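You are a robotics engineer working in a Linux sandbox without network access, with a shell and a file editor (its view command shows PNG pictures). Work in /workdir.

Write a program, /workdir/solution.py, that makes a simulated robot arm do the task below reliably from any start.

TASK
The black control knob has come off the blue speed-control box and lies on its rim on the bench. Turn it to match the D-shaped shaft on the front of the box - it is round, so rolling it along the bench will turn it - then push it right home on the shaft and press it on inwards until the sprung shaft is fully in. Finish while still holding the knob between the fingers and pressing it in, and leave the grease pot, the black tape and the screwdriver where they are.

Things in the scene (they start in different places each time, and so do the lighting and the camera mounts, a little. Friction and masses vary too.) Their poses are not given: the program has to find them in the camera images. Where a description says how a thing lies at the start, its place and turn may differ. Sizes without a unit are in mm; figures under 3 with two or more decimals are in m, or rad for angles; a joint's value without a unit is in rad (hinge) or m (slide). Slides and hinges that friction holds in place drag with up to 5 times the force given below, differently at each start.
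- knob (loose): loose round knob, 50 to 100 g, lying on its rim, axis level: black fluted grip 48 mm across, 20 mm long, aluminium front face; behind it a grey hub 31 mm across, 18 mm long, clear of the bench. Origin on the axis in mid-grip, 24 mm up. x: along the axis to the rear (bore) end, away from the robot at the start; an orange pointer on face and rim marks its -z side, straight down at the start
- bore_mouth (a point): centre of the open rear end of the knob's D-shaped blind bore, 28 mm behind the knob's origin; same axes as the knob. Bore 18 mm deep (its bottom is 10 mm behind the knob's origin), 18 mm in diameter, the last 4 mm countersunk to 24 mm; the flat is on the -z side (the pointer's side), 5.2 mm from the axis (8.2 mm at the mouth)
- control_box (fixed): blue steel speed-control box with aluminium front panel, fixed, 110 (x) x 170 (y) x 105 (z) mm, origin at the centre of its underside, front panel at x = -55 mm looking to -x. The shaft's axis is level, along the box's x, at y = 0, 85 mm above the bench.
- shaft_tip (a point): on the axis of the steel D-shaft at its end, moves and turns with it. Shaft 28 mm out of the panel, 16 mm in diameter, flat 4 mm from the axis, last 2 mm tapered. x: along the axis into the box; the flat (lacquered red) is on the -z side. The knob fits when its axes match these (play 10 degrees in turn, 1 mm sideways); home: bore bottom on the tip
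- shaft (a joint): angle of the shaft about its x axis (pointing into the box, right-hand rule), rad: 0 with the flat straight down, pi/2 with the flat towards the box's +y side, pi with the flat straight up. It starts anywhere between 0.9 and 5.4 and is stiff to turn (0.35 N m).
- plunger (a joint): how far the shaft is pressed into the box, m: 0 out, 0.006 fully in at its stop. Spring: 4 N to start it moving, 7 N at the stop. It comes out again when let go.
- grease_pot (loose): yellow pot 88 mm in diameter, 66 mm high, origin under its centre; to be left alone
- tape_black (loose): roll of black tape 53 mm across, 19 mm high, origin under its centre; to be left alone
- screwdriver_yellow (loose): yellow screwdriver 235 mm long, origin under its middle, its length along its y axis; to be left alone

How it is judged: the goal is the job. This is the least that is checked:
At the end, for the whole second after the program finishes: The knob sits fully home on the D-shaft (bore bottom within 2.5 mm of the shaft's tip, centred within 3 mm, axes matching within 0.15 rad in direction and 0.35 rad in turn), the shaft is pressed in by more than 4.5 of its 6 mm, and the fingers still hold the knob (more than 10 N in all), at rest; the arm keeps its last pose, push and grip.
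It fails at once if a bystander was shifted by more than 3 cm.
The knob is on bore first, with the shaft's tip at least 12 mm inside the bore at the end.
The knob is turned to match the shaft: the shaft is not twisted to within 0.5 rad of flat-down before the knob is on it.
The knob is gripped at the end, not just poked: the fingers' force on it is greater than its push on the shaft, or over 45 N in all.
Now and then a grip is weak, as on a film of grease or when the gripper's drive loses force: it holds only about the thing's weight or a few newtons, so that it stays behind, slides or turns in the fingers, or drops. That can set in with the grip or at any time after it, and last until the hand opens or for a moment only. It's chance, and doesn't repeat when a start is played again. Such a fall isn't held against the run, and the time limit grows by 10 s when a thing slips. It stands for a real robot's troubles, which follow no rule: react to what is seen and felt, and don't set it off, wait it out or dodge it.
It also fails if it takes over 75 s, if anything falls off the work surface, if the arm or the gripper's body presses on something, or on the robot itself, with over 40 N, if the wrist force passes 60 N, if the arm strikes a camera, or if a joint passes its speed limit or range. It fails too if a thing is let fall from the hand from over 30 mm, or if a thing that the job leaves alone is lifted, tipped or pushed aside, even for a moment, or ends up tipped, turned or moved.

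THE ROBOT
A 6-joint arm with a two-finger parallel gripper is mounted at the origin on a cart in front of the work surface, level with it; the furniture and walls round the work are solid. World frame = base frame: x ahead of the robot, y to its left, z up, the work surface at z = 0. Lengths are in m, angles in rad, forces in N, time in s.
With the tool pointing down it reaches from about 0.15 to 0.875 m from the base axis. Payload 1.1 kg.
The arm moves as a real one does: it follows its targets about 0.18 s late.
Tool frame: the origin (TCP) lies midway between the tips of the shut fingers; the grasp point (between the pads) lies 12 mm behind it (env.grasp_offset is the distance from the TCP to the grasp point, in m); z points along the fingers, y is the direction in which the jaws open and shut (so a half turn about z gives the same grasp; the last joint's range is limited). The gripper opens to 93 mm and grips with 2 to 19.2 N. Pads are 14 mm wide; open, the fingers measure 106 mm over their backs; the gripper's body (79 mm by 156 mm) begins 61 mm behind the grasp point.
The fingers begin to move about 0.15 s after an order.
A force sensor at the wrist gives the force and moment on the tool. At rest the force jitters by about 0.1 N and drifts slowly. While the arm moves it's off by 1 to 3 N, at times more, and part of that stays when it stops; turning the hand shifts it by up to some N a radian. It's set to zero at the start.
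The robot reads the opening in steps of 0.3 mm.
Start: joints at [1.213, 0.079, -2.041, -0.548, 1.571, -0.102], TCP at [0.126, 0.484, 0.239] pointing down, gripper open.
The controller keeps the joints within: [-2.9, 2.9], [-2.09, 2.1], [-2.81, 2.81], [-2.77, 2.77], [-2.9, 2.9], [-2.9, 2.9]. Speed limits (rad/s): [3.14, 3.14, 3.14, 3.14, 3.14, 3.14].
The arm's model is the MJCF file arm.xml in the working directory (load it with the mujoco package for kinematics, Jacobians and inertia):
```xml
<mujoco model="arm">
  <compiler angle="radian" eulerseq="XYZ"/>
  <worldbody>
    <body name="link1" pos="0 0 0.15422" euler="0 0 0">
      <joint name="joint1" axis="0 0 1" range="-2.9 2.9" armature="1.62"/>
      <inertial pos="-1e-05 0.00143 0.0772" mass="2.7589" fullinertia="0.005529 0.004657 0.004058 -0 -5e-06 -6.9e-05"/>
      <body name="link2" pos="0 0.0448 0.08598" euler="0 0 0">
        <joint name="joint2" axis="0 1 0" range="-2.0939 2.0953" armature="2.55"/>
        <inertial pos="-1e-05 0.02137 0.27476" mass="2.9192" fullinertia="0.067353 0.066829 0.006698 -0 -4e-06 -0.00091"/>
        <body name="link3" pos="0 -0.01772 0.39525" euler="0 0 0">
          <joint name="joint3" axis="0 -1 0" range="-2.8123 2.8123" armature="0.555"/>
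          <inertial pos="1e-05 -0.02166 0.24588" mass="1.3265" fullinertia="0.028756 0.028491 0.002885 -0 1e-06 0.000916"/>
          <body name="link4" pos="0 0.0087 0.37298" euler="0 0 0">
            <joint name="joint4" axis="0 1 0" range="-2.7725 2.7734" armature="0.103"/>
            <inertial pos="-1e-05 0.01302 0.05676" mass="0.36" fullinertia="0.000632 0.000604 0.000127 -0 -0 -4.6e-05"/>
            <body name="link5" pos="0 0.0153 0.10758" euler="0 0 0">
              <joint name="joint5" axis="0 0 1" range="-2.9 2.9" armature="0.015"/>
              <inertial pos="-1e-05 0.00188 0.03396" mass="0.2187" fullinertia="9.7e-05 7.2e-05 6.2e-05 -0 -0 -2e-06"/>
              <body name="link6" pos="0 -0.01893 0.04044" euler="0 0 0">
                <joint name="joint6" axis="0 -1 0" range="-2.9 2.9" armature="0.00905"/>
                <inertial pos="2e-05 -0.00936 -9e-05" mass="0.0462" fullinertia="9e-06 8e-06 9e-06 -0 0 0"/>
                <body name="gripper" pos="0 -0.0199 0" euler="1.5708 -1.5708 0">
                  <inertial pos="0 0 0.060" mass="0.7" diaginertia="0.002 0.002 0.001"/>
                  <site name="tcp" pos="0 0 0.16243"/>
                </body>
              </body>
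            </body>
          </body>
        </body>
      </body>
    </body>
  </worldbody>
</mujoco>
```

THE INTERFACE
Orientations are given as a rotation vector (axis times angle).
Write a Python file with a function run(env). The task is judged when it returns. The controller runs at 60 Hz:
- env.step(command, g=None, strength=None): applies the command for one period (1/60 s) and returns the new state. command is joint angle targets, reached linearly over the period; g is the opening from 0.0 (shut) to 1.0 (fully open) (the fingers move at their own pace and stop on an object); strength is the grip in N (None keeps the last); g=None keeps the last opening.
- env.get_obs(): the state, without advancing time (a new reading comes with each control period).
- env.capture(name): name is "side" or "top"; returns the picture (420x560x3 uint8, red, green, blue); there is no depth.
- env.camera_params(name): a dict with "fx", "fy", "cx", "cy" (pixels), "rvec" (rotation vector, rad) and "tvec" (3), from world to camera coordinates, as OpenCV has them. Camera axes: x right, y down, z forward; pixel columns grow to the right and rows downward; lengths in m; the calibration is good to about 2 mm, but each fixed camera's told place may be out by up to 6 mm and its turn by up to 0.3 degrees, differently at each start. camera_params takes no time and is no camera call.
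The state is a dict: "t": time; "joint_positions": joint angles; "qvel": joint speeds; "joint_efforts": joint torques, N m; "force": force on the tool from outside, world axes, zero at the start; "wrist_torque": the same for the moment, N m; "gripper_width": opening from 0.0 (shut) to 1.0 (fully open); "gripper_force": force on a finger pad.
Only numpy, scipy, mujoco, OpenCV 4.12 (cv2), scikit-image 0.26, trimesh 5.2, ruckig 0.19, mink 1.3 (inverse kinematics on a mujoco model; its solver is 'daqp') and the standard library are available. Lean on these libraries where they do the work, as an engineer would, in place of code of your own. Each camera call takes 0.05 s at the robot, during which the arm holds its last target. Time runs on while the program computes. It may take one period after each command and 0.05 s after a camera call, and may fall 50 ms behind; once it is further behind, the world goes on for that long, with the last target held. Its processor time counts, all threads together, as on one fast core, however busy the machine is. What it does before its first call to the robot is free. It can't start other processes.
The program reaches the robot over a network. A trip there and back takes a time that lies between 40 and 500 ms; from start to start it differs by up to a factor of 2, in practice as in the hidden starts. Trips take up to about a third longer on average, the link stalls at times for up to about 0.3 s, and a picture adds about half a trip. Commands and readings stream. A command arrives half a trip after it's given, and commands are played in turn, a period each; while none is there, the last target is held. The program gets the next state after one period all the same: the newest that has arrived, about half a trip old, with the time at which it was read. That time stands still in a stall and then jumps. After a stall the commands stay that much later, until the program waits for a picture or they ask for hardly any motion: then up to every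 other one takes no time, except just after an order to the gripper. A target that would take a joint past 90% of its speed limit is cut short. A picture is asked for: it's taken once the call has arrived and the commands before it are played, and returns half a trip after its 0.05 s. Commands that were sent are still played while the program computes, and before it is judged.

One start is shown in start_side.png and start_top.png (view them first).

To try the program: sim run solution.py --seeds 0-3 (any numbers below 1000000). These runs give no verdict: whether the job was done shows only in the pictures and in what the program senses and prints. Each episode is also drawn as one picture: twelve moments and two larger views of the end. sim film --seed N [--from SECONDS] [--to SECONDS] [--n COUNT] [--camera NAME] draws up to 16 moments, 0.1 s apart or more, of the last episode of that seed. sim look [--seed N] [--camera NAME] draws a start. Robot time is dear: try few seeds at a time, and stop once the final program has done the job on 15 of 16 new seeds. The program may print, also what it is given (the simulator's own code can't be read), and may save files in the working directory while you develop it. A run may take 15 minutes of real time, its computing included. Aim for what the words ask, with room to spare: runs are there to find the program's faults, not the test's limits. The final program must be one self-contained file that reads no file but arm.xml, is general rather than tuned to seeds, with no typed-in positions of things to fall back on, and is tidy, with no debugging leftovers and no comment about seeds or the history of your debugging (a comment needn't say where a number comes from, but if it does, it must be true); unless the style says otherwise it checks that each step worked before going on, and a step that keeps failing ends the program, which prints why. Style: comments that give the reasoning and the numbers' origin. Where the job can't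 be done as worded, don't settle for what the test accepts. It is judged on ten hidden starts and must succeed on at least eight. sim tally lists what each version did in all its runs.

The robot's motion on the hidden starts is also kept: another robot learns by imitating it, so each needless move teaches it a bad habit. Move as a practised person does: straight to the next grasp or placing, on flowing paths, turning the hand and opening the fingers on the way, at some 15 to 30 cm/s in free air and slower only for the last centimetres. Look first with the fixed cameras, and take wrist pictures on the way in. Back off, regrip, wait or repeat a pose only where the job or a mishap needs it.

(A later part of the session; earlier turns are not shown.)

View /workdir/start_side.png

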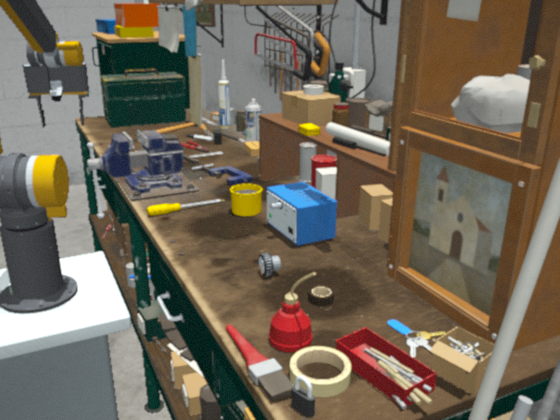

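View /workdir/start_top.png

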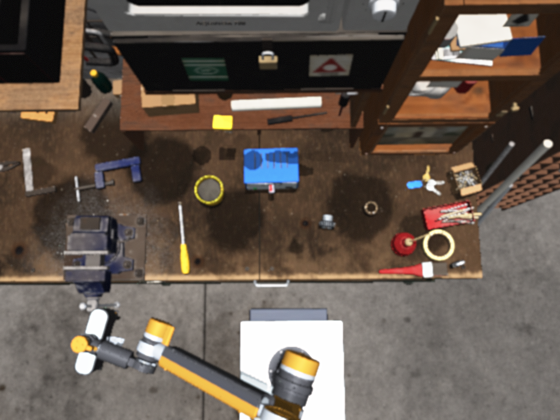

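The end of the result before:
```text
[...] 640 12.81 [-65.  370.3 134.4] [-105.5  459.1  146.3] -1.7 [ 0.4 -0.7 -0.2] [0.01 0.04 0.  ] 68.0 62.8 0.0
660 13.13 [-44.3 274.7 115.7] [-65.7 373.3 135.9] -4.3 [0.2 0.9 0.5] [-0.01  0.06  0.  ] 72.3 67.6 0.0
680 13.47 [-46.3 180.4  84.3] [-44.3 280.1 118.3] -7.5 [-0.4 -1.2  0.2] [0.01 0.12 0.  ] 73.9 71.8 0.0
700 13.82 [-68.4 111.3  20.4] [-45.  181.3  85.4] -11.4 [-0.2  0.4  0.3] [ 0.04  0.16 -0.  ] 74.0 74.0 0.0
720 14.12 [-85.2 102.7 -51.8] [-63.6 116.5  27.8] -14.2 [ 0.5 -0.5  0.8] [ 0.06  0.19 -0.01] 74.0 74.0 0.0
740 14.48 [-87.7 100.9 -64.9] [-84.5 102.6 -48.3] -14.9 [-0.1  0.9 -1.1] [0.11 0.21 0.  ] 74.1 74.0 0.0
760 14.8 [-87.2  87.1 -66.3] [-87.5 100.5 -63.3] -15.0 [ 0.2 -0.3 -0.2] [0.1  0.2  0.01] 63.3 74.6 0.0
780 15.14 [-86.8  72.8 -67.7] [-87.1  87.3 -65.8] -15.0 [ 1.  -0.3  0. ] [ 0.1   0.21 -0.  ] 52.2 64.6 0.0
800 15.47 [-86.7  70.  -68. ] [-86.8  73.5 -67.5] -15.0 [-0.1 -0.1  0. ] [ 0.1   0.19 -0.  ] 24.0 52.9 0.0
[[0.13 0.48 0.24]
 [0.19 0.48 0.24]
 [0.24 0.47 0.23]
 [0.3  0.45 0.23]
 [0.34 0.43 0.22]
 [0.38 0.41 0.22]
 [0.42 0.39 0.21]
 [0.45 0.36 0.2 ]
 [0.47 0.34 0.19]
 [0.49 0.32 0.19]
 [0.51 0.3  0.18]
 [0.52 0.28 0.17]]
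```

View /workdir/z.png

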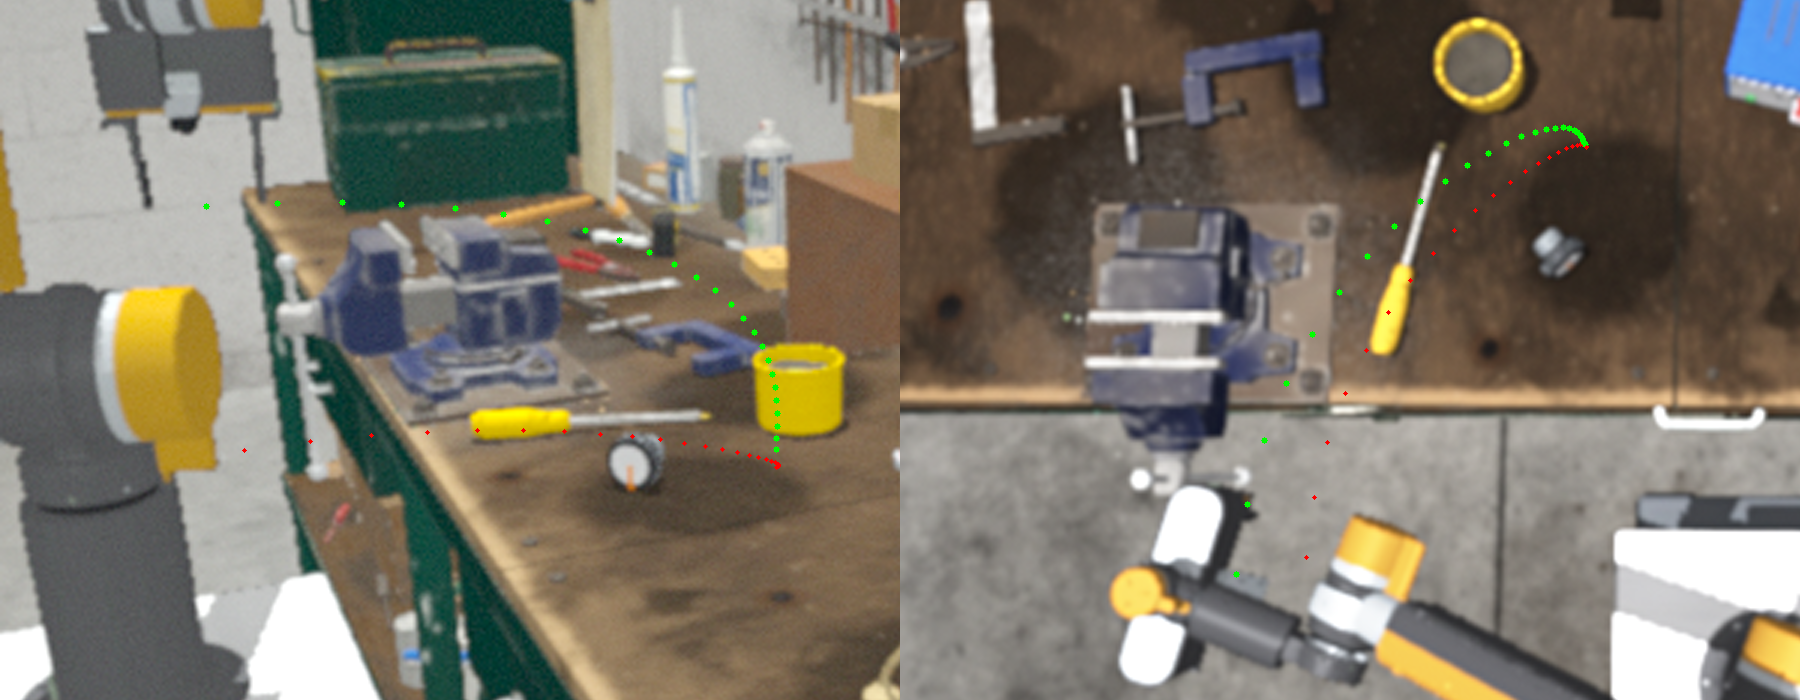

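```bash
cd /workdir && wc -l solution.py && sed -n 1,520p solution.py
```

```bash
cd /workdir && sed -n 521,1200p solution.py | head -c 29000
```

```text
1273 solution.py
"""Put the control knob back on its D-shaft and press the shaft in.

1. Both fixed cameras find the box, the knob and the turn of the shaft's flat.
2. The open hand comes down round the knob and one finger pushes it along the bench, so that it
   rolls to the shaft's turn; the fingers close on its rim as it gets there.
3. The knob is carried to the shaft and looked at once more. The cameras' told places are several
   mm out, but that error cancels between the knob and the shaft next to it.
4. It is pushed on by feel, turned a little if the flats do not meet, and pressed to the stop.

Poses are 4x4 matrices; units are m, rad, N and s. Sizes come from the task sheet unless a comment
says otherwise.
"""
from itertools import product

import cv2
import mujoco
import numpy as np
from numpy.linalg import inv, norm, solve
from ruckig import InputParameter, Ruckig, Trajectory
from scipy.spatial.distance import cdist

cv2.setNumThreads(1)
rad, deg = np.radians, np.degrees
DT = 1 / 60

RIM = 0.024                     # radius of the knob's grip
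MOUTH = 0.028                   # knob's origin to the mouth of its bore
BORE = 0.018                    # depth of the bore
ENTERED = 0.011                 # flats that do not match stop the knob within 6 mm; past this it is on
PRESSED = BORE + 0.006          # mouth past the free shaft's tip when home and pressed fully in
TIP = (-0.083, 0, 0.085)        # the free shaft's tip in the box's frame
SHAFT_TURNS = np.linspace(0.9, 5.4, 91)
# Tilts of its axis at which a dropped knob can rest: on its rim, leaning on rim and hub (an 8.5 mm step
# over 18 mm), perched on its front edge (seen in practice), on its face, on its hub.
RESTS = rad((0, 25, -30, -90, 90))

STROKE = 0.093                  # full opening of the gripper
GRIP = 19.2                     # full grip: the push on the shaft is carried by friction alone
REACH_PAST = 0.008              # finger tips past the knob's axis: pads on the rim, tips off the bench
SLACK = 0.013                   # gap from each open finger to the rim; the cameras were up to 9 mm out
WIDE = 2 * (RIM + SLACK)
# Fingers' angle down from the knob's axis. At 65 degrees the top camera sees the hub past the hand and
# the wrist clears the bench; the others are for tight places.
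PITCH, OTHER_PITCHES = rad(65), rad((78, 53))
LEAN = rad(15)                  # of the hand while it rolls the knob; see Roll
SWIVEL = 0.8                    # the open hand can turn this far about the knob without lifting off
CREEP = 0.012                   # a slipped knob can hang about this much lower in the fingers
STANDOFF = 0.012                # mouth to shaft tip for the last look, enough to tell the two apart
WORK_AREA = np.array([[0.325, -0.36], [0.78, 0.40]])  # stretch of bench that is searched and used

# The hand as boxes in the tool frame (x, y, z ranges); the split of its 79 mm depth into a slim body
# and a housing on the -x side was read off the camera pictures.
BODY = ((-0.022, 0.022), (-0.078, 0.078), (-0.145, -0.072))
HOUSING = ((-0.058, -0.020), (-0.017, 0.017), (-0.105, -0.062))


class Mishap(Exception):
    """A step did not work out; the job can be taken up again from a fresh look."""


class Failure(Exception):
    """The job cannot go on."""


# ---------------------------------------------------------------------------------------- geometry

def shift(x, y, z):
    T = np.eye(4)
    T[:3, 3] = x, y, z
    return T


def turn(axis, angle):
    T = np.eye(4)
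    T[:3, :3] = cv2.Rodrigues(np.eye(3)["xyz".index(axis)] * float(angle))[0]
    return T


def apply(T, points):
    return np.asarray(points) @ T[:3, :3].T + T[:3, 3]


def rotvec(A, B):
    """Rotation from pose A to pose B, in world axes."""
    return cv2.Rodrigues(B[:3, :3] @ A[:3, :3].T)[0].ravel()


def wrap(angle):
    return (angle + np.pi) % (2 * np.pi) - np.pi


def heading(T):
    return np.arctan2(T[1, 0], T[0, 0])


def twist(T):
    """Turn of a pose about its own x axis: 0 with its -z side down."""
    return np.arctan2(T[2, 1], T[2, 2])


def corners(solid):
    return np.array(list(product(*solid)))


def drum(xs, radius):
    """Points round a cylinder on the x axis."""
    return np.array([[x, radius * np.cos(a), radius * np.sin(a)]
                     for x in xs for a in np.arange(8) * np.pi / 4])


def fingers(width, half=0.007):
    """The two fingers as boxes in the tool frame; they are 6.5 mm thick."""
    return [((-half, half), y, (-0.073, 0))
            for y in ((width / 2, width / 2 + 0.0065), (-width / 2 - 0.0065, -width / 2))]


def grasp(pitch):
    """Tool pose in the knob's frame: jaws across the rim, fingers `pitch` down from the axis."""
    return turn("y", pitch + np.pi / 2) @ turn("z", np.pi) @ shift(0, 0, REACH_PAST)


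def ease(u):
    """Minimum-jerk ramp from 0 to 1."""
    u = np.clip(u, 0, 1)
    return u ** 3 * (10 - 15 * u + 6 * u * u)


def lying(x, y, yaw, tilt):
    """Pose of a knob that touches the bench."""
    T = turn("z", yaw) @ turn("y", tilt)
    return shift(x, y, -apply(T, KNOB_HULL)[:, 2].min()) @ T


KNOB_HULL = np.vstack([drum((-0.010, 0.010), RIM), drum((MOUTH,), 0.0155)])
BOX = ((-0.055, 0.055), (-0.085, 0.085), (0, 0.105))


# ------------------------------------------------------------------------------------------ vision
# A pixel is 2 to 3 mm and the fit has 1 mm of play, so poses are found by drawing the known shapes
# and moving them until the drawing matches the picture to a fraction of a pixel.

MISS = np.float32(9)            # depth of a ray that hits nothing


class Camera:
    def __init__(self, params):
        self.R = cv2.Rodrigues(np.array(params["rvec"], float))[0]
        self.pos = -self.R.T @ params["tvec"]
        self.focal = np.array([params["fx"], params["fy"]])
        self.centre = np.array([params["cx"], params["cy"]])

    def project(self, points):
        p = (np.asarray(points) - self.pos) @ self.R.T
        return p[..., :2] / p[..., 2:] * self.focal + self.centre

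    def rays(self, pixels):
        d = (np.asarray(pixels, float) - self.centre) / self.focal
        return np.concatenate([d, np.ones_like(d[..., :1])], -1) @ self.R

    def at_height(self, pixels, z):
        d = self.rays(pixels)
        return self.pos + d * (z - self.pos[2]) / d[..., 2:]


def cast(origin, rays, x=None, y=None, z=None, radius=None):
    """Depth and face (0-2: x, y, z; 3: round) at which rays enter a box or a cylinder on x."""
    count = rays.shape[1]
    enter, leave = np.zeros(count, np.float32), np.full(count, MISS)
    face = np.zeros(count, np.int8)
    spans = []
    for k, limits in enumerate((x, y, z)):
        if limits is not None:
            a, b = (np.float32(limit - origin[k]) / (rays[k] + np.float32(1e-12)) for limit in limits)
            spans.append((k, np.minimum(a, b), np.maximum(a, b)))
    if radius is not None:
        slope = rays[1] ** 2 + rays[2] ** 2
        middle = -(origin[1] * rays[1] + origin[2] * rays[2]) / slope
        square = (np.float32(radius ** 2) - (origin[1] * rays[2] - origin[2] * rays[1]) ** 2 / slope) / slope
        half = np.sign(square) * np.sqrt(np.abs(square))
        spans.append((3, middle - half, middle + half))
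    for k, near, far in spans:
        face[near > enter] = k
        enter, leave = np.maximum(enter, near), np.minimum(leave, far)
    return np.where(enter < leave, enter, MISS), face


class Patch:
    """The part of a picture round some points, with several rays to each pixel."""

    def __init__(self, camera, picture, points, margin, samples=8, backdrop=None):
        pixels = camera.project(points)
        self.lo = np.maximum(np.floor(pixels.min(0) - margin).astype(int), 0)
        hi = np.minimum(np.ceil(pixels.max(0) + margin).astype(int), picture.shape[1::-1])
        window = np.s_[self.lo[1]:hi[1], self.lo[0]:hi[0]]
        self.camera, self.shape = camera, picture[window].shape[:2]
        self.colours = picture[window].reshape(-1, 3).astype(np.float32)
        # Fibonacci lattice within the pixel: no two samples share a row or a column.
        k = np.arange(samples)
        lattice = (np.c_[k, k * {5: 2, 8: 3, 13: 5}[samples] % samples] + 0.5) / samples - 0.5
        grid = np.stack(np.meshgrid(np.arange(self.lo[0], hi[0]), np.arange(self.lo[1], hi[1])), -1)
        self.rays = camera.rays(grid.reshape(1, -1, 2) + lattice[:, None]).reshape(-1, 3).T.astype(np.float32)
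        # What lies behind is a smooth colour field, times an earlier picture if there is one.
        u, v = np.meshgrid(np.linspace(0, 2, self.shape[1]), np.linspace(0, 2, self.shape[0]))
        self.field = np.array([(np.maximum(0, 1 - abs(u - i)) * np.maximum(0, 1 - abs(v - j))).ravel()
                               for i in range(3) for j in range(3)], np.float32)
        self.backdrop = None if backdrop is None else backdrop[window].reshape(-1, 3).T / np.float32(100)
        self.visible = np.ones(len(self.colours), np.float32)
        self.weight = self.visible.copy()
        self.residual = None

    def local(self, T):
        """The camera's place and the rays in the frame T."""
        R = T[:3, :3].T
        return (R @ (self.camera.pos - T[:3, 3])).astype(np.float32), R.astype(np.float32) @ self.rays

    def soften(self, layers):
        """Per-ray layers to per-pixel ones, with the blur fitted to the box's edges (0.75 px)."""
        pixels = np.array(layers, np.float32).reshape(len(layers), -1, *self.shape).mean(1)
        return np.array([cv2.GaussianBlur(p, (5, 5), 0.75).ravel() for p in pixels])

    def mismatch(self, layers, cover):
        """Weighted difference from the picture once each layer has its best-fitting colour."""
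        drawn = self.soften(layers + [cover])
        behind = self.field * (1 - drawn[-1])

        def leftover(background, values):
            A = np.vstack([drawn[:-1], background])
            W = A * self.weight ** 2
            return values - A.T @ solve((W @ A.T).astype(float) + 1e-3 * np.eye(len(A)), W @ values)

        if self.backdrop is None:
            self.residual = leftover(behind, self.colours)
        else:
            self.residual = np.stack([leftover(behind * b, c) for b, c in zip(self.backdrop, self.colours.T)], 1)
        return (self.residual * self.weight[:, None]).ravel()

    def reweigh(self):
        """Play down pixels that are far off (shadows, markings, clutter): Cauchy loss, 25 levels."""
        self.weight = (self.visible / np.sqrt(1 + (self.residual ** 2).sum(1) / 25 ** 2)).astype(np.float32)

    def hide(self, rays):
        """Leave out the pixels touched by these rays."""
        self.visible = (self.soften([rays])[0] < 0.15).astype(np.float32)
        self.weight = self.visible.copy()


def refine(mismatch, start, steps, patches, rounds=10):
    """Robust Gauss-Newton. Drawings change ray by ray, so slopes are taken over about half a pixel."""
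    x, steps = np.array(start, float), np.array(steps)
    for i in range(rounds):
        if i:
            mismatch(x)
            for patch in patches:
                patch.reweigh()
        J = np.array([(mismatch(x + e) - mismatch(x - e)) / 2 for e in np.diag(steps)])
        move = np.clip(-solve(J @ J.T + 1e-3 * np.eye(len(x)), J @ mismatch(x)), -3, 3)
        x += move * steps
        if i > 1 and abs(move).max() < 0.1:
            break
    return x


def draw_box(patch, box):
    """Layers for lid, walls, panel and panel's top edge. Heights and panel are fitted to pictures."""
    origin, rays = patch.local(box)
    case, case_face = cast(origin, rays, (-0.0545, 0.0545), BOX[1], (0.0076, 0.1036))
    plate, plate_face = cast(origin, rays, (-0.0563, 0), (-0.080, 0.080), (0.0126, 0.0986))
    blue, panel = case < plate, plate < case
    return [blue & (case_face == 2), blue & (case_face < 2),
            panel & (plate_face < 2), panel & (plate_face == 2)], blue | panel


def knob_depth(origin, rays):
    return cast(origin, rays, (-0.010, 0.010), radius=RIM), cast(origin, rays, (0, MOUTH), radius=0.0155)


def draw_knob(patch, knob):
    """Layers for face disc, dark edges, hub end, and the shaded flutes and hub.

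    The disc's radius (19 mm) and the flutes' length (16 mm) are fitted to pictures.
    """
    origin, rays = patch.local(knob)
    (grip_depth, grip_face), (hub_depth, hub_face) = knob_depth(origin, rays)
    grip, hub = grip_depth < hub_depth, hub_depth < grip_depth
    x, y, z = origin[:, None] + rays * np.minimum(grip_depth, hub_depth)
    r = np.hypot(y, z) + np.float32(1e-9)
    disc = grip & (grip_face == 0) & (x < 0) & (r < 0.019)
    flutes = grip & (grip_face == 3) & (abs(x) < 0.008)
    barrel = hub & (hub_face == 3)
    layers = [disc, grip & ~disc & ~flutes, hub & ~barrel & (r > 0.012), hub & ~barrel & (r <= 0.012)]
    for part in (flutes, barrel):
        layers += [part, part * y / r, part * z / r]
    return layers, grip | hub


def hand_depth(patch, hand):
    """Depth of the hand along each ray; the fingers are taken a little wide, as they taper."""
    origin, rays = patch.local(hand)
    return np.min([cast(origin, rays, *solid)[0] for solid in fingers(2 * RIM, 0.009) + [BODY, HOUSING]], 0)


class Eyes:
    """The two fixed cameras and what they have shown of the scene."""

    def __init__(self, env):
        self.env = env
        self.cameras = {name: Camera(env.camera_params(name)) for name in ("top", "side")}
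        self.box = None
        self.doubt = np.diag([0.003, 0.0045, 0]) ** 2     # covariance of the cameras' error, from practice starts

    def capture(self, *names):
        return {name: self.env.capture(name) for name in names or self.cameras}

    @property
    def shaft(self):
        return self.box @ shift(*TIP)

    def correct(self, error):
        """Take out an error common to all that is seen."""
        for camera in self.cameras.values():
            camera.pos = camera.pos - error
        self.box = shift(*-error) @ self.box

    def learn_error(self, offset, direction):
        """Kalman update from the held knob's offset along one direction; returns the correction made.

        One look is good to about 0.9 mm (checked against the bench's grain), so two are worth averaging.
        """
        gain = self.doubt @ direction / (direction @ self.doubt @ direction + 0.0009 ** 2)
        self.doubt = self.doubt - np.outer(gain, direction @ self.doubt) + np.diag([0.0004, 0.0004, 0]) ** 2
        error = gain * (offset @ direction)
        self.correct(error)
        return error

    def find_box(self, pictures):
        """Place the box, and bring the two cameras into agreement on it."""
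        top, side = self.cameras["top"], self.cameras["side"]
        picture = pictures["top"].astype(int)
        blue = (picture[..., 2] - picture[..., 0] > 40) & (picture[..., 2] > 1.15 * picture[..., 1])
        _, labels, stats, _ = cv2.connectedComponentsWithStats(blue.astype(np.uint8))
        for label in 1 + np.argsort(-stats[1:, cv2.CC_STAT_AREA])[:4]:
            lid = top.at_height(np.argwhere(labels == label)[:, ::-1], BOX[2][1])
            centre, size, angle = cv2.minAreaRect(lid[:, :2].astype(np.float32))
            if np.allclose(sorted(size), (0.110, 0.170), atol=0.025):
                break
        else:
            raise Failure("the blue box is not in the top picture")
        yaw = rad((angle + (0 if size[0] < size[1] else 90) + 90) % 180 - 90)

        def placed(x, y, yaw):
            return shift(x, y, 0) @ turn("z", yaw)

        patch = Patch(top, pictures["top"], apply(placed(*centre, yaw), corners(BOX)), 4, 5)
        x, y, yaw = refine(lambda v: patch.mismatch(*draw_box(patch, placed(*v))),
                           (*centre, yaw), (0.001, 0.001, 0.015), [patch])
        patch = Patch(side, pictures["side"], apply(placed(x, y, yaw), corners(BOX)), 9, 5)
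        fit = refine(lambda v: patch.mismatch(*draw_box(patch, shift(*v[:2] @ side.R[:2]) @ placed(x, y, v[2]))),
                     (0, 0, yaw), (0.0015, 0.0015, 0.015), [patch], 16)
        side.pos = side.pos - fit[:2] @ side.R[:2]
        self.box = placed(x, y, (yaw + fit[2]) / 2)
        # Across the side view both cameras have a say, so the truth is taken to lie halfway.
        self.correct(-0.5 * fit[0] * side.R[0] * (1, 1, 0))

    def shaft_odds(self, pictures):
        """Probability of each of SHAFT_TURNS, from the red strip and the shaft's outline.

        With the flat down and to the left neither camera sees any red, and the answer is broad.
        """
        misfit = np.zeros(len(SHAFT_TURNS))
        for name, picture in pictures.items():
            camera = self.cameras[name]
            patch = Patch(camera, picture, apply(self.shaft, drum((0, 0.026), 0.008)), 2, 13)
            behind, box_cover = draw_box(patch, self.box)
            # The bare panel gives the white balance, so that steel has no redness.
            bare = apply(self.box, list(product([-0.056], np.linspace(-0.04, 0.04, 9), (0.04, 0.05, 0.06))))
            u, v = camera.project(bare).round().astype(int).T
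            white = np.median(picture[v, u], 0)
            red, green, _ = (patch.colours * white.mean() / white).T
            for i, angle in enumerate(SHAFT_TURNS):
                layers, cover = self._draw_shaft(patch, angle)
                drawn = patch.soften(layers + [layer & ~cover for layer in behind] + [cover | box_cover])
                A = np.vstack([drawn[:-1], patch.field * (1 - drawn[-1])]).astype(float)
                # Brightness is free. Redness is tied to 135 levels on the lacquer (its mean in the
                # pictures) and to 0 on steel, or any angle could be explained by odd colours.
                free = len(A) - len(layers)
                tie = np.r_[3, 0.3, [50] * (len(layers) - 2), [0.05] * free]
                usual = np.r_[135, 60, np.zeros(len(A) - 2)]
                redness = solve(A @ A.T + np.diag(tie), A @ (red - green) + tie * usual)
                grey = (red + green) / 2 - 130
                grey = grey - A.T @ solve(A @ A.T + 0.05 * np.eye(len(A)), A @ grey)
                misfit[i] += np.log(0.36 * grey @ grey + ((red - green - A.T @ redness) ** 2).sum()
                                    + tie @ (redness - usual) ** 2)
        odds = np.exp(-6 * (misfit - misfit.min()))
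        return odds / odds.sum()

    def _draw_shaft(self, patch, angle):
        """Layers for strip, red mark on the end, and steel; sizes as they appear, fitted to pictures."""
        origin, rays = patch.local(self.shaft @ turn("x", angle))
        panel = 0.0267
        depth, face = cast(origin, rays, (0.0003, panel), z=(-0.0044, 1), radius=0.0083)
        collar_depth = cast(origin, rays, (0.0256, panel), radius=0.0114)[0]
        strip_depth = cast(origin, rays, (0.0049, 0.0248), (-0.0038, 0.0038), (-0.005, 0))[0]
        strip = strip_depth < np.minimum(depth, collar_depth)
        steel, collar = (depth < collar_depth) & ~strip, (collar_depth < depth) & ~strip
        _, y, z = origin[:, None] + rays * depth
        end, barrel = steel & (face == 0), steel & (face == 3)
        return [strip, end & (z < -0.001) & (abs(y) < 0.004), end, steel & (face == 2), collar,
                barrel, barrel * y / 0.008, barrel * z / 0.008], strip | steel | collar

    def bench_window(self):
        """Rows and columns of the top picture that show the work area, and a knob's width round it."""
        area = self.cameras["top"].project(corners((*WORK_AREA.T, (0,)))).astype(int)
        (left, upper), (right, lower) = np.maximum(area.min(0) - 12, 0), area.max(0) + 12
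        return slice(upper, lower), slice(left, right)

    def find_knob(self, pictures, rests):
        """Pose of the knob on the bench (pointer taken as down) and its tilt, 0 if it stands on its rim."""
        top, picture = self.cameras["top"], pictures["top"]
        # The bench is brown and the knob neutral: blue less 0.55 red is near 0 on the bench, in light
        # or shade. The layers' levels are the knob's typical ones in that measure.
        neutral = (picture[..., 2] - 0.55 * picture[..., 0]).astype(np.float32)
        levels = np.array([70, 15, 90, 40, 45, 0, 0, 100, 0, 0])
        outline = np.vstack([apply(self.box, corners(BOX)), apply(self.shaft, drum((0,), 0.008))])
        cv2.fillConvexPoly(neutral, cv2.convexHull(top.project(outline).round().astype(np.int32)), 0)
        rows, columns = self.bench_window()
        middle = np.r_[WORK_AREA.mean(0), RIM]
        patch = Patch(top, picture, middle + corners([(-0.03, 0.03)] * 2 + [(0,)]), 3, 5)
        inset = top.project(middle) - patch.lo
        matches = []
        for tilt in rests:
            height = lying(0, 0, 0, tilt)[2, 3]
            for yaw in rad(np.arange(0, 360, 15) if abs(tilt) < 1 else [0]):
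                layers, _ = draw_knob(patch, shift(*middle) @ turn("z", yaw) @ turn("y", tilt))
                template = (levels @ patch.soften(layers)).reshape(patch.shape).astype(np.float32)
                scores = cv2.matchTemplate(neutral[rows, columns], template, cv2.TM_CCOEFF_NORMED)
                # A featureless place correlates with anything; a match must also have the knob's contrast.
                contrast = cv2.matchTemplate(neutral[rows, columns], template, cv2.TM_CCOEFF)
                _, score, _, at = cv2.minMaxLoc(scores * (contrast > 0.2 * template.var() * template.size))
                matches.append((score, tilt, yaw, top.at_height(inset + at + (columns.start, rows.start), height)))
        matches.sort(key=lambda match: -match[0])
        if matches[0][0] < 0.7:
            raise Mishap("the knob is not to be seen on the bench")

        # The rests look much alike from above, so the best match of each is tried in both pictures.
        place = matches[0][3]

        def fitted(start):
            """Misfit and (x, y, yaw, tilt); the tilt is 0 unless `start` has one."""
            patches = [Patch(self.cameras[name], image, place + corners([(-0.026, 0.026)] * 3), 3)
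                       for name, image in pictures.items()]
            for patch in patches:       # the box may stand in the way
                patch.hide(cast(*patch.local(self.box), *BOX)[0] < (place - patch.camera.pos) @ patch.camera.R[2])
            fit = refine(lambda v: np.concatenate([p.mismatch(*draw_knob(p, lying(*(*v, 0)[:4]))) for p in patches]),
                         start, (0.001, 0.001, 0.04, 0.04)[:len(start)], patches)
            return sum(np.log1p((p.residual ** 2).sum(1) / 25 ** 2).sum() for p in patches), (*fit, 0)[:4]

        best = [next((m for m in matches if m[1] == tilt and norm(m[3] - place) < 0.03), None) for tilt in rests]
        starts = [(*at[:2], yaw, tilt) if tilt else (*at[:2], yaw) for _, tilt, yaw, at in filter(None, best)]
        x, y, yaw, tilt = min(map(fitted, starts))[1]
        if not -rad(70) < tilt < -rad(12):      # only the perch has no set angle
            tilt = min(rests, key=lambda rest: abs(rest - tilt))
        return lying(x, y, yaw, tilt), tilt

    def find_held_knob(self, pictures, expected, hand, axes, starts, backdrops=None):
        """Fit the knob between the fingers.

        It may move from the expected pose only by `axes`, indices into (along, across, up, pitch); the
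        fit begins at the best of `starts`, which are values for those axes.
        """
        level = shift(*expected[:3, 3]) @ turn("z", heading(expected))

        def placed(values):
            v = np.zeros(4)
            v[list(axes)] = values
            return level @ shift(*v[:3]) @ turn("y", v[3]) @ inv(level) @ expected

        def mismatch(values):
            return np.concatenate([p.mismatch(*draw_knob(p, placed(values))) for p in patches])

        hull = np.vstack([apply(placed(start), KNOB_HULL) for start in starts])
        patches = [Patch(self.cameras[name], picture, hull, 4, backdrop=backdrops and backdrops[name])
                   for name, picture in pictures.items()]
        for patch in patches:
            (grip, _), (hub, _) = knob_depth(*patch.local(expected))
            patch.hide(hand_depth(patch, hand) < np.minimum(grip, hub))
        start = min(starts, key=lambda values: np.log1p((mismatch(values) / 15) ** 2).sum())
        return placed(refine(mismatch, start, np.array([0.001, 0.001, 0.001, 0.04])[list(axes)], patches))

    def depth_on_shaft(self, pictures, backdrops):
        """How far a knob left hanging on the shaft is on it; None if the shaft is bare."""
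        depths = np.arange(0.006, BORE + 0.001, 0.001)
        hull = apply(self.shaft @ shift(depths.mean() - MOUTH, 0, 0), KNOB_HULL)
        shares = []                 # of the change since the first pictures, what a knob leaves unexplained
        for name, picture in pictures.items():
            patch = Patch(self.cameras[name], picture, hull, 4, backdrop=backdrops[name])
            layers, cover = draw_knob(patch, self.shaft)
            bare = norm(patch.mismatch([], cover & False))
            shares.append([norm(patch.mismatch(*draw_knob(patch, self.shaft @ shift(depth - MOUTH, 0, 0)))) / bare
                           for depth in depths])
        best = np.sum(shares, 0).argmin()
        return depths[best] if max(share[best] for share in shares) < 0.6 else None

    def pointer_turn(self, pictures, knob, hand=None):
        """Turn of the knob from the given pose by its orange pointer; None if that does not show.

        For a knob in the hand the given pose stands unless another turn fits clearly better.
        """
        turns = rad(np.arange(-180, 180, 4))
        scores = np.zeros(len(turns))
        for name, picture in pictures.items():
            patch = Patch(self.cameras[name], picture, apply(knob, KNOB_HULL), 3)
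            (grip, _), (hub, _) = knob_depth(*patch.local(knob))
            solid = np.minimum(grip, hub)
            if hand is not None:
                solid = np.minimum(solid, hand_depth(patch, hand))
            patch.mismatch(*draw_knob(patch, knob))
            orange = patch.residual[:, 0] - patch.residual[:, 1]
            for i, angle in enumerate(turns):
                # Bars standing proud of face and rim, about 75 levels more red than green (from pictures).
                origin, rays = patch.local(knob @ turn("x", angle))
```

```text
                on_face = cast(origin, rays, (-0.0112, -0.009), (-0.002, 0.002), (-0.024, -0.002))[0]
                on_rim = cast(origin, rays, (-0.0105, 0.009), (-0.003, 0.003), (-0.0248, -0.022))[0]
                drawn = 75 * patch.soften([np.minimum(on_face, on_rim) < solid])[0]
                scores[i] += (2 * drawn @ orange - drawn @ drawn) / 75 ** 2      # in orange pixels explained
        self.scores = scores
        if scores.max() < (0.7 if hand is None else 2):
            return None
        return turns[scores.argmax()] if scores.max() > scores[turns == 0][0] + 1 or hand is None else 0.0

    def find_clutter(self, picture, knob):
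        """Everything else on the bench, as points (x, y, height of the thing there)."""
        top = self.cameras["top"]
        red, green, blue = picture.astype(int).transpose(2, 0, 1)
        value = picture.max(2)
        yellow = (red - blue > 70) & (green - blue > 55) & (green > 0.7 * red)
        crimson = (red > 90) & (red > 2.2 * green)
        found = (yellow | crimson | (value.astype(int) - cv2.medianBlur(value, 25) > 45)).astype(np.uint8)
        for known in (apply(self.box, 1.08 * corners(BOX)), apply(self.shaft, drum((-0.004, 0.028), 0.014)),
                      apply(knob, 1.25 * KNOB_HULL)):
            cv2.fillConvexPoly(found, cv2.convexHull(top.project(known).round().astype(np.int32)), 0)
        _, labels, stats, _ = cv2.connectedComponentsWithStats(found)
        points = [apply(self.box, list(product(np.linspace(*BOX[0], 12), np.linspace(*BOX[1], 18), (0.105,)))),
                  apply(self.shaft, list(product((0, 0.01, 0.02), (-0.008, 0.008), (0.008,))))]
        for label in np.flatnonzero(stats[:, cv2.CC_STAT_AREA] >= 12)[1:]:     # smaller ones are specks
            thing = labels == label
            # Yellow and broad is the pot, red and broad an oil can (given a generous height); tape and
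            # hand tools are under 30 mm.
            height = 0.030
            for colour, tall in ((yellow, 0.066), (crimson, 0.150)):
                pixels = cv2.findNonZero((thing & colour).astype(np.uint8))
                if pixels is not None and len(pixels) > 60 and min(cv2.minAreaRect(pixels)[1]) > 18:
                    height = tall
            thing = thing.astype(np.uint8)
            if height != 0.066:         # only the tape's pale core shows, so grow by 2 px, about 6 mm
                thing = cv2.dilate(thing, cv2.getStructuringElement(cv2.MORPH_ELLIPSE, (5, 5)))
            outline = cv2.findContours(thing, cv2.RETR_EXTERNAL, cv2.CHAIN_APPROX_NONE)[0][0][::2, 0]
            spots = top.at_height(outline, min(height, 0.066) - 0.01)
            spots[:, 2] = height
            points.append(spots[np.all((spots[:, :2] > WORK_AREA[0]) & (spots[:, :2] < WORK_AREA[1] + 0.05), 1)])
        return np.vstack(points)


# ------------------------------------------------------------------------------------------ motion

class Arm:
    def __init__(self, env, model):
        self.env, self.model, self.data = env, model, mujoco.MjData(model)
        self.state = env.get_obs()
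        self.q = np.array(self.state["joint_positions"])     # last target
        self.width = STROKE                                    # last ordered opening

    def fk(self, q):
        self.data.qpos[:] = q
        mujoco.mj_kinematics(self.model, self.data)
        T = shift(*self.data.site_xpos[0])
        T[:3, :3] = self.data.site_xmat[0].reshape(3, 3)
        return T

    def ik(self, goal, q):
        """Joints for a tool pose, by Newton steps from q; None if out of reach or near a limit."""
        J = np.zeros((6, 6))
        for _ in range(40):
            T = self.fk(q)
            error = np.r_[goal[:3, 3] - T[:3, 3], rotvec(T, goal)]
            if abs(error).max() < 3e-5:
                return q if np.all(abs(q) < self.model.jnt_range[:, 1] - 0.05) else None
            mujoco.mj_comPos(self.model, self.data)
            mujoco.mj_jacSite(self.model, self.data, J[:3], J[3:], 0)
            step = J.T @ solve(J @ J.T + 1e-6 * np.eye(6), error)
            q = q + step * min(1, 0.4 / abs(step).max())
        return None

    def chain(self, poses, q):
        """Joints for poses in turn, each solved from the one before; None if any is out of reach."""
        joints = []
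        for pose in poses:
            q = self.ik(pose, q)
            if q is None:
                return None
            joints.append(q)
        return joints

    @property
    def target(self):
        return self.fk(self.q)

    @property
    def pose(self):
        return self.fk(self.state["joint_positions"])

    @property
    def opening(self):
        return self.state["gripper_width"] * STROKE

    def send(self, q, width=None):
        self.q = q
        self.width = self.width if width is None else width
        self.state = self.env.step(q, self.width / STROKE, GRIP)

    def send_pose(self, pose, width=None):
        q = self.ik(pose, self.q)
        if q is None:
            raise Mishap("the hand's pose is out of reach")
        self.send(q, width)

    def wait(self, done, limit, width=None):
        """Hold still until done() or for `limit` seconds; says which."""
        for _ in range(int(limit / DT)):
            self.send(self.q, width)
            if done():
                return True
        return False

    def settle(self):
        """Readings are up to half a second behind the orders: wait until they show the arm there."""
        self.wait(lambda: norm((self.pose - self.target)[:3, 3]) < 0.001, 0.8)

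    def move(self, controls, width=None, speed=0.3, trouble=None):
        """Follow a curve from the last target, changing the opening on the way.

        Brakes along the path and returns False if trouble() turns true.
        """
        targets, opening = self.timed([self.q] + controls, speed), self.width
        for i, q in enumerate(targets):
            self.send(q, None if width is None else opening + (width - opening) * ease(1.5 * i / len(targets)))
            if trouble and trouble():
                for ahead in np.cumsum(np.linspace(1, 0, 12)):
                    self.send(np.array([np.interp(i + ahead, range(len(targets)), joint) for joint in targets.T]))
                return False
        return True

    @staticmethod
    def curve(controls, count):
        """Bezier curve in joint space: it cannot leave the joints' ranges, and ends along its last leg."""
        u = np.linspace(0, 1, count)[:, None]
        points = [np.asarray(c) for c in controls]
        while len(points) > 1:
            points = [a * (1 - u) + b * u for a, b in zip(points, points[1:])]
        return points[0]

    def timed(self, controls, speed=0.3):
        """Targets, one per period, along a curve at an even speed with a soft start and end."""
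        path = self.curve(controls, 80)
        travel = norm(np.diff([self.fk(q)[:3, 3] for q in path], axis=0), axis=1)
        # A radian of any joint counts as 0.2 m, which keeps the joints under half their speed limit.
        length = np.r_[0, np.cumsum(np.hypot(travel, 1e-6).clip(0.2 * abs(np.diff(path, axis=0)).max(1)))]
        move, law = InputParameter(1), Trajectory(1)
        move.target_position = [length[-1]]
        move.max_velocity, move.max_acceleration, move.max_jerk = [speed], [0.7], [2.5]
        Ruckig(1).calculate(move, law)
        along = [law.at_time(t)[0][0] for t in np.linspace(0, law.duration, int(law.duration / DT) + 2)[1:]]
        return np.stack([np.interp(along, length, joint) for joint in path.T], 1)

    def clear(self, q, width, clutter, held=None, margin=0.011):
        """Whether hand, wrist and held knob keep clear of bench and clutter.

        Sideways the margin covers the cameras' error; upwards 2 to 3 mm will do, as heights are known.
        """
        hand = self.fk(q)
        body = list(product(BODY[0], np.linspace(*BODY[1], 9), np.linspace(*BODY[2], 3)))
        tips = [(x, y, z) for xs, ys, _ in fingers(width) for x in xs for y in ys for z in (0, -0.025, -0.05)]
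        points = apply(hand, np.vstack([body, corners(HOUSING), tips]))
        # The housing of joint 4 hangs lowest of the arm: 45 mm in radius from the pictures, and 10 to spare.
        wrist = self.data.xpos[4] + np.outer((0, -0.04), self.data.xmat[4].reshape(3, 3)[:, 1])
        points = np.vstack([points, wrist - (0, 0, 0.055)])
        if points[:, 2].min() < 0.002:
            return False
        if held is not None:
            points = np.vstack([points, apply(hand @ held, KNOB_HULL)])
        near = cdist(points[:, :2], clutter[:, :2]) < margin
        return points[:, 2].min() > -0.002 and not np.any(near & (points[:, 2:] < clutter[:, 2] + 0.003))


# ----------------------------------------------------------------------------------------- the job

class Job:
    def __init__(self, env, model):
        self.eyes, self.arm = Eyes(env), Arm(env, model)
        # For a fresh look the arm swings most of the way back to its start, out of both cameras' way.
        self.lookout = self.arm.q * (0.7, 1, 1, 1, 1, 1)
        self.first = self.eyes.capture()
        self.eyes.find_box(self.first)
        self.odds = self.eyes.shaft_odds(self.first)
        self.aim = self.odds @ SHAFT_TURNS          # turn at which the knob is offered to the shaft
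        self.clutter = None
        self.held = None                            # the knob's pose in the tool frame
        self.nominal = grasp(PITCH)            # the grasp as planned
        self.weak_for = 0.0

    def say(self, text):
        print(f"{self.arm.state['t']:5.1f} s  {text}")

    def do(self):
        self.say(f"the shaft's flat is at {deg(self.aim):.0f} degrees")
        for attempt in range(6):
            try:
                if self.fetch(self.look_afresh() if attempt else self.first):
                    self.put_on()
                    return
            except Mishap as mishap:
                self.say(mishap)
            if self.arm.state["t"] > 70:
                raise Failure("no time is left for another try")
        raise Failure("six tries came to nothing")

    def fetch(self, pictures):
        """Get the knob into the hand and to the shaft. False if it was only laid out, for a fresh look."""
        untouched = pictures is self.first
        depth = None if untouched else self.eyes.depth_on_shaft(pictures, self.first)
        if depth is not None:
            self.grip_on_shaft(depth)
            return True
        knob, tilt = self.eyes.find_knob(pictures, RESTS[:1] if untouched else RESTS)
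        if self.clutter is None:
            self.clutter = self.eyes.find_clutter(pictures["top"], knob)
        # At the start the pointer is straight down.
        angle = 0.0 if untouched else None if tilt else self.eyes.pointer_turn(pictures, knob)
        if angle is not None:
            knob = knob @ turn("x", angle)
        plan = None if angle is None else self.plan_roll(knob)
        by_sight = plan is not None
        if not by_sight:
            knob = self.lay_out(knob, tilt)
            plan = None if angle is None else self.plan_roll(knob)
            if plan is None or norm(rotvec(self.arm.target, plan[1].hand(0))) > SWIVEL:
                return False
        self.roll_and_grip(knob, plan, by_sight)
        self.carry()
        return True

    def knob_at(self, depth, angle, aside=(0, 0)):
        """Pose of the knob with its mouth `depth` past the free shaft's tip."""
        return self.eyes.shaft @ shift(depth - MOUTH, *aside) @ turn("x", angle)

    def depth_of(self, knob):
        return (inv(self.eyes.shaft) @ knob)[0, 3] + MOUTH

    def clear(self, joints, width, held=None, margin=0.011):
        return all(self.arm.clear(q, width, self.clutter, held, margin) for q in joints)

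    def descent(self, goal):
        """Control points from where the arm is to a pose, staying high and ending straight down."""
        height = self.arm.target[2, 3] - goal[2, 3]
        heights = (height, min(height, 0.09), 0) if height > 0.02 else (0.008, 0)
        joints = self.arm.chain([shift(0, 0, h) @ goal for h in heights], self.arm.q)
        if joints and self.clear(self.arm.curve([self.arm.q] + joints, 20)[::-1], WIDE):
            return joints
        return None

    # ---- gripping

    def on_rim(self):
        return abs(self.arm.opening - 2 * RIM) < 0.003

    def gripping(self):
        return self.on_rim() and self.arm.state["gripper_force"] > 0.6 * GRIP

    def grip_failing(self):
        """To be called each period. A blink in the pad force does not count; 0.2 s of weakness does."""
        self.weak_for = 0.0 if self.gripping() else self.weak_for + DT
        return not self.on_rim() or self.weak_for > 0.2

    def close(self):
        """Close on the rim; if the grip comes up weak, open and close once more."""
        for _ in range(2):
            self.arm.wait(lambda: self.arm.opening < 2 * RIM + 0.0003, 1.8, RIM)
            if self.arm.wait(self.gripping, 0.4):
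                return
            if not self.on_rim():
                break
            self.say("the grip is weak; gripping afresh")
            self.release()
        raise Mishap(f"no firm grip on the rim (opening {self.arm.opening * 1000:.0f} mm)")

    def release(self):
        """Open to 6 mm clear of the rim on each side."""
        self.arm.wait(lambda: self.arm.opening > 2 * RIM + 0.008, 1.8, 2 * RIM + 0.012)
        self.held = None

    def hold(self, seen, hand):
        """Note the knob's pose in the hand. The fingers centre it, so any offset seen is the cameras' error."""
        across = hand[:3, 1] * (1, 1, 0) / (1 - hand[2, 1] ** 2)
        offset = (inv(hand) @ seen)[1, 3]
        error = self.eyes.learn_error(offset * across, across / norm(across))
        self.clutter = self.clutter - error
        self.held = inv(hand) @ shift(*-error) @ seen
        self.held[1, 3] = 0

    # ---- rolling

    def plan_roll(self, knob):
        """The easiest clear way to roll the knob to the shaft's turn, or None if there is none.

        What is not rolled is left to the hand, which is best upright at the shaft: the knob is then
        in sight of both cameras and can still be turned either way.
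        """
        rolls = []
        leans, pitches = (LEAN, LEAN / 2, 0), (PITCH, *OTHER_PITCHES)
        for way, lean, left, pitch in product((1, -1), leans, rad((0, 15, 30, -15)), pitches):
            angle = (way * (self.aim - twist(knob)) - lean - left + 0.1) % (2 * np.pi) - 0.1
            # A leaning hand needs travel to spare, or a camera error leaves the closing to the upper
            # finger, which jams. An upright hand is kept for small corrections and tight places.
            if angle * RIM > 0.010 or not lean:
                cost = angle + 2.5 * abs(left) + 4 * abs(pitch - PITCH) + 6 * (LEAN - lean) * (angle > 0.5)
                rolls.append((cost, Roll(knob, way, lean, pitch, angle * RIM)))
        for _, roll in sorted(rolls, key=lambda entry: entry[0]):
            controls = self.descent(roll.hand(0))
            stroke = controls and self.arm.chain([roll.hand(u) for u in (0.25, 0.5, 0.75, 1)], controls[-1])
            if not stroke:
                continue
            end = (roll.hand(1) @ inv(grasp(roll.pitch)))[:2, 3]
            if (np.all(end > WORK_AREA[0] + 0.02) and np.all(end < WORK_AREA[1])
                    and self.clear(stroke[:2], WIDE) and self.clear(stroke[1:], WIDE - SLACK, inv(grasp(roll.pitch)))):
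                return controls, roll
        return None

    def roll_and_grip(self, knob, plan, by_sight):
        """`by_sight` says that the knob's place comes from the cameras, not from having put it there."""
        arm, (controls, roll) = self.arm, plan
        self.say(f"rolling the knob {roll.travel * 1000:.0f} mm to the {'right' if roll.way > 0 else 'left'}")
        down, opening = arm.timed([arm.q] + controls), arm.width
        overlap = 15                # the stroke's slow first quarter second rounds off the descent
        for i, q in enumerate(down[:-overlap]):
            arm.send(q, opening + (WIDE - opening) * ease(1.5 * i / len(down)))
        # Braking a minimum-jerk stroke peaks at 5.8 L / T^2. In trials the knob stayed on the finger
        # at 0.18 m/s^2 and ran on ahead at 0.54.
        count = int(np.sqrt(5.8 * (roll.travel + SLACK) / 0.18) / DT)
        bottom = inv(arm.fk(down[-1]))
        for i, u in enumerate(ease(np.arange(1, count + 1) / count)):
            still_to_go = arm.fk(down[i - overlap]) @ bottom if i < overlap else np.eye(4)
            arm.send_pose(still_to_go @ roll.hand(u), 2 * (RIM + SLACK * (1 - u)) + 0.002)
        self.nominal = grasp(roll.pitch)
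        self.close()

        hand = arm.pose
        expected = lying(*(hand @ inv(self.nominal))[:2, 3], heading(knob), 0)
        starts = [(0, across) for across in np.linspace(-0.009, 0.009, 7)]
        seen = self.eyes.find_held_knob(self.eyes.capture("top"), expected, hand, (0, 1), starts)
        if norm((seen - expected)[:2, 3]) > 0.016:
            raise Mishap("the knob is not where it was rolled to")
        # Start and end are measured by the same means, so the cameras' error drops out of the distance rolled.
        rolled = (inv(expected) @ (knob - (seen if by_sight else expected)))[1, 3]
        self.hold(seen @ turn("x", twist(knob) + rolled / RIM), hand)

    # ---- carrying

    def way_to_shaft(self):
        arm, inwards = self.arm, self.eyes.shaft[:3, 0]
        goal = self.knob_at(-STANDOFF, self.aim) @ inv(self.held)
        rise = np.clip((goal - arm.target)[2, 3], 0, 0.04)
        for detour in (0, 0.03, 0.07, 0.12, 0.18):      # from beside the box the way leads round the shaft
            lifted = shift(*(0, 0, rise) - detour * inwards) @ arm.target
            joints = arm.chain([lifted, shift(*-(0.015 + detour / 2) * inwards) @ goal, goal], arm.q)
            # The knob has been seen in the hand, so less margin will do.
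            if (joints and self.can_work_at(goal)
                    and self.clear(arm.curve([arm.q] + joints, 16)[1:], 2 * RIM, self.held, 0.007)):
                return joints
        raise Mishap("there is no clear way to the shaft")

    def carry(self):
        """Take the knob to just before the shaft, turned to match; stop if the grip falters."""
        for _ in range(3):
            if self.arm.move(self.way_to_shaft(), trouble=self.grip_failing):
                self.line_up(-STANDOFF)
                return
            self.arm.settle()
            if not self.on_rim():
                raise Mishap("the knob has left the fingers")
            if not self.gripping():
                self.grip_on_bench()
        raise Mishap("the grip keeps giving way")

    def grip_on_bench(self):
        """Put a weakly held knob down and take it again; it keeps its turn."""
        self.say("the grip is weak; putting the knob down to grip it afresh")
        held = self.held
        self.set_down(self.places_below())
        self.release()
        self.close()
        knob = self.arm.pose @ held
        self.held = inv(self.arm.pose) @ lying(*knob[:2, 3], heading(knob), 0) @ turn("x", twist(knob))

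    def see_held_knob(self, slips=(0,)):
        """Pictures, hand pose, and the knob's pose as seen; `slips` are shifts along its axis to try."""
        self.arm.wait(lambda: False, 0.15)       # the arm follows 0.18 s late
        pictures = self.eyes.capture()
        self.arm.send(self.arm.q)
        hand = self.arm.pose
        starts = [(slip, 0, 0, 0) for slip in slips]
        return pictures, hand, self.eyes.find_held_knob(pictures, hand @ self.held, hand, range(4), starts, self.first)

    def line_up(self, depth):
        """Look at the knob next to the shaft, and allow for any way it has moved in the fingers."""
        pictures, hand, seen = self.see_held_knob()
        if not self.on_rim():
            raise Mishap("the knob has left the fingers")
        expected = hand @ self.held
        sunk, tipped = abs((seen - expected)[2, 3]), norm(rotvec(expected, seen))
        self.say(f"DBG {(self.eyes.box[:3,:3].T@(seen-expected)[:3,3] * 1000).round(1)} pitch {deg(np.arcsin(-seen[2,0])):.1f} hand roll {deg(np.arcsin(-hand[2,1])):.0f}")
        if sunk > 0.006 or tipped > rad(18) or norm((seen - expected)[:2, 3]) > 0.010:
            raise Mishap("the knob has slipped too far in the fingers")
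        # Height and tilt are known better from the bench than from a picture, which was up to 2 mm and
        # 5 degrees out, so the picture's are taken only beyond that. Left on the shaft it always droops.
        moved = sunk > 0.0028 or tipped > rad(7) or depth > 0
        if not moved:
            seen = shift(*(seen - expected)[:2, 3], 0) @ expected
        turned = self.eyes.pointer_turn(pictures, seen, hand) if depth < 0 else None
        self.say(f"DBG pointer {turned} {self.eyes.scores.max():.1f} {self.eyes.scores[45]:.1f} {self.eyes.scores.argmax()*4-180}")
        if turned and abs(turned) > rad(12):
            seen, moved = seen @ turn("x", turned), True
        self.hold(seen, hand)
        if moved:
            self.say("the knob has moved in the fingers; allowing for it")
            goal = self.knob_at(depth, self.aim) @ inv(self.held)
            if not self.can_work_at(goal):
                raise Mishap("the hand cannot make up for it")
            self.arm.move([self.arm.ik(goal, self.arm.q)], speed=0.1)
            self.arm.settle()

    def can_work_at(self, hand):
        """Whether the hand may take this pose at the shaft: rolled at most 55 degrees, and clear."""
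        q = self.arm.ik(hand, self.arm.q)
        upright = abs(hand[2, 1]) < np.sin(rad(55)) and hand[2, 2] < 0
        return q is not None and upright and self.clear([q], 2 * RIM, margin=0.007)

    # ---- putting it on

    def put_on(self):
        """Push the knob home and press it in. If that goes wrong, look at it and mend what is seen."""
        looked_again = False
        for _ in range(4):
            fitting = Fitting(self)
            try:
                fitting.enter(looked_again)
                fitting.press()
                if fitting.felt_right():
                    self.say(f"the knob is home and pressed in with {fitting.push:.0f} N")
                    return
            except Mishap as mishap:
                self.say(mishap)

            if fitting.free > ENTERED:
                depth = self.depth_of(self.see_held_knob(np.arange(-0.021, 0.004, 0.003))[2])
                self.say(f"the knob is seen {depth * 1000:.0f} of {PRESSED * 1000:.0f} mm in")
                if depth > PRESSED - 0.0025 and fitting.stays_pressed(0.2):
                    self.say(f"the knob is home and pressed in with {fitting.push:.0f} N")
                    return
                if depth > ENTERED and self.on_rim():
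                    self.slide(min(BORE - 0.001 - depth, 0))    # lets the spring out, or it would throw the knob
                    self.release()
                    self.grip_on_shaft(min(depth, BORE - 0.001))
                    continue
            self.slide(-STANDOFF - self.depth_of(self.arm.target @ self.held))
            self.arm.settle()
            if looked_again or fitting.free > ENTERED or not self.on_rim():
                break
            if self.gripping():
                looked_again = True
                self.line_up(-STANDOFF)
            else:
                self.grip_on_bench()
                self.carry()
        raise Mishap("the knob did not go home")

    def slide(self, distance):
        """Move the hand along the shaft's axis."""
        joints = self.arm.chain([shift(*distance * self.eyes.shaft[:3, 0]) @ self.arm.target], self.arm.q)
        if joints and abs(distance) > 1e-4:
            self.arm.move(joints, speed=0.06)

    def grip_on_shaft(self, depth):
        self.say("gripping the knob again on the shaft")
        arm = self.arm
        self.nominal = grasp(PITCH)
        near = norm((arm.target - self.eyes.shaft)[:3, 3]) < 0.04
        roll = np.arcsin(-arm.target[2, 1]) if near else 0.0
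        goal = self.knob_at(depth, roll) @ self.nominal
        joints = arm.chain([goal], arm.q) if near else self.descent(goal)
        if not joints:
            raise Mishap("the knob on the shaft is out of reach")
        arm.move(joints, 2 * RIM + 0.012)
        self.close()
        self.held = inv(arm.pose) @ self.knob_at(depth, self.aim)
        self.line_up(depth)

    # ---- recovering

    def look_afresh(self):
        """Put down whatever is in the hand, get out of the way and take pictures once all is still."""
        arm = self.arm
        arm.settle()
        if arm.width < 2 * RIM and arm.opening > RIM + 0.003:      # ordered shut, yet held apart
            if (arm.target @ inv(self.nominal))[2, 3] > RIM + 0.003:
                self.set_down(self.places_below())
            self.release()
        backed = arm.target @ shift(0, 0, -0.03)
        rise = max(0.2 - backed[2, 3], 0.02)
        joints = (arm.chain([shift(0, 0, 0.04) @ backed, shift(0, 0, rise) @ arm.target], arm.q)
                  or arm.chain([shift(0, 0, rise) @ arm.target] * 2, arm.q) or [arm.q])
        if norm(arm.q - self.lookout) > 0.01:
            # It rises well before it swings or turns the hand, so that the fingers are off the knob by then.
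            arm.move(joints[:1] + joints + joints[-1:] + [self.lookout], max(arm.width, 2 * RIM))
            arm.settle()
        self.held = None
        bench = self.eyes.bench_window()
        pictures = self.eyes.capture()
        for _ in range(8):          # a dropped knob may still be rolling
            before, pictures["top"] = pictures["top"], self.eyes.capture("top")["top"]
            if (cv2.absdiff(before, pictures["top"])[bench].max(2) > 20).sum() < 5:
                break
            pictures = self.eyes.capture()
        return pictures

    def free_places(self):
        """Places and headings in front of the box with room to roll, the handiest first."""
        spots = apply(self.eyes.shaft, list(product((-0.09, -0.12, -0.15), (0, -0.05, 0.05, -0.1, 0.1), (0,))))[:, :2]
        spots = spots[(cdist(spots, self.clutter[:, :2]).min(1) > 0.08) & (spots[:, 0] > WORK_AREA[0, 0] + 0.06)]
        # At the first heading the face is turned 40 degrees towards the side camera, which shows the pointer.
        x, y, _ = self.eyes.shaft[:3, 3] - self.eyes.cameras["side"].pos
        return [(spot, np.arctan2(y, x) - rad(off)) for off in (50, 20, -15) for spot in spots]

    def places_below(self):
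        """Straight down from the held knob, or failing that a free place."""
        knob = self.arm.target @ inv(self.nominal)
        return [(knob[:2, 3], heading(knob))] + self.free_places()

    def plan_set_down(self, q, nominal, places):
        """Control points from q to just above the first of `places` that suits this grasp, or None."""
        start = self.arm.fk(q)
        for spot, yaw in places:
            goal = lying(*spot, yaw, 0) @ nominal
            rise = 0.07 if start[2, 3] < 0.05 and norm((goal - start)[:2, 3]) > 0.02 else 0.0
            joints = self.arm.chain([shift(0, 0, rise) @ start, shift(0, 0, 0.03 + rise) @ goal,
                                     shift(0, 0, CREEP) @ goal, goal], q)
            if (joints and self.clear(joints[-1:], WIDE)
                    and self.clear(self.arm.curve([q] + joints[:-1], 16)[1:], 2 * RIM, inv(nominal), 0.007)):
                return joints[:-1]
        return None

    def set_down(self, places):
        """Stand the held knob on its rim. It may hang low in the fingers, so the last bit is by feel."""
        arm = self.arm
        joints = self.plan_set_down(arm.q, self.nominal, places)
        if joints is None:
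            raise Failure("there is nowhere to put the knob down")
        arm.move(joints)
        arm.settle()
        above, resting, lowered = arm.target, arm.state["force"][2], 0.0
        for _ in range(int(2.5 / DT)):
            felt = above[2, 3] - arm.pose[2, 3]
            if arm.state["force"][2] - resting > 2.5 or felt > CREEP - 0.0005:
                break
            lowered = min(lowered + 0.03 * DT, max(lowered, felt + 0.006), CREEP + 0.001)
            arm.send_pose(shift(0, 0, -lowered) @ above)

    def lay_out(self, knob, tilt):
        """Stand a knob that is toppled, hemmed in or facing away on its rim in front of the box; returns its pose."""
        self.say("the knob cannot be rolled as it lies; laying it out in front of the box")
        arm = self.arm
        # Next to something tall the hand may lean away from it, or come in askew and let the jaws square the knob.
        if abs(tilt) > 1.5:
            poses = [knob @ turn("x", spin) for spin in rad(np.arange(0, 360, 30))]
        else:
            poses = [shift(*knob[:3, 3]) @ turn("z", skew) @ shift(*-knob[:3, 3]) @ knob @ turn("x", lean)
                     for
```

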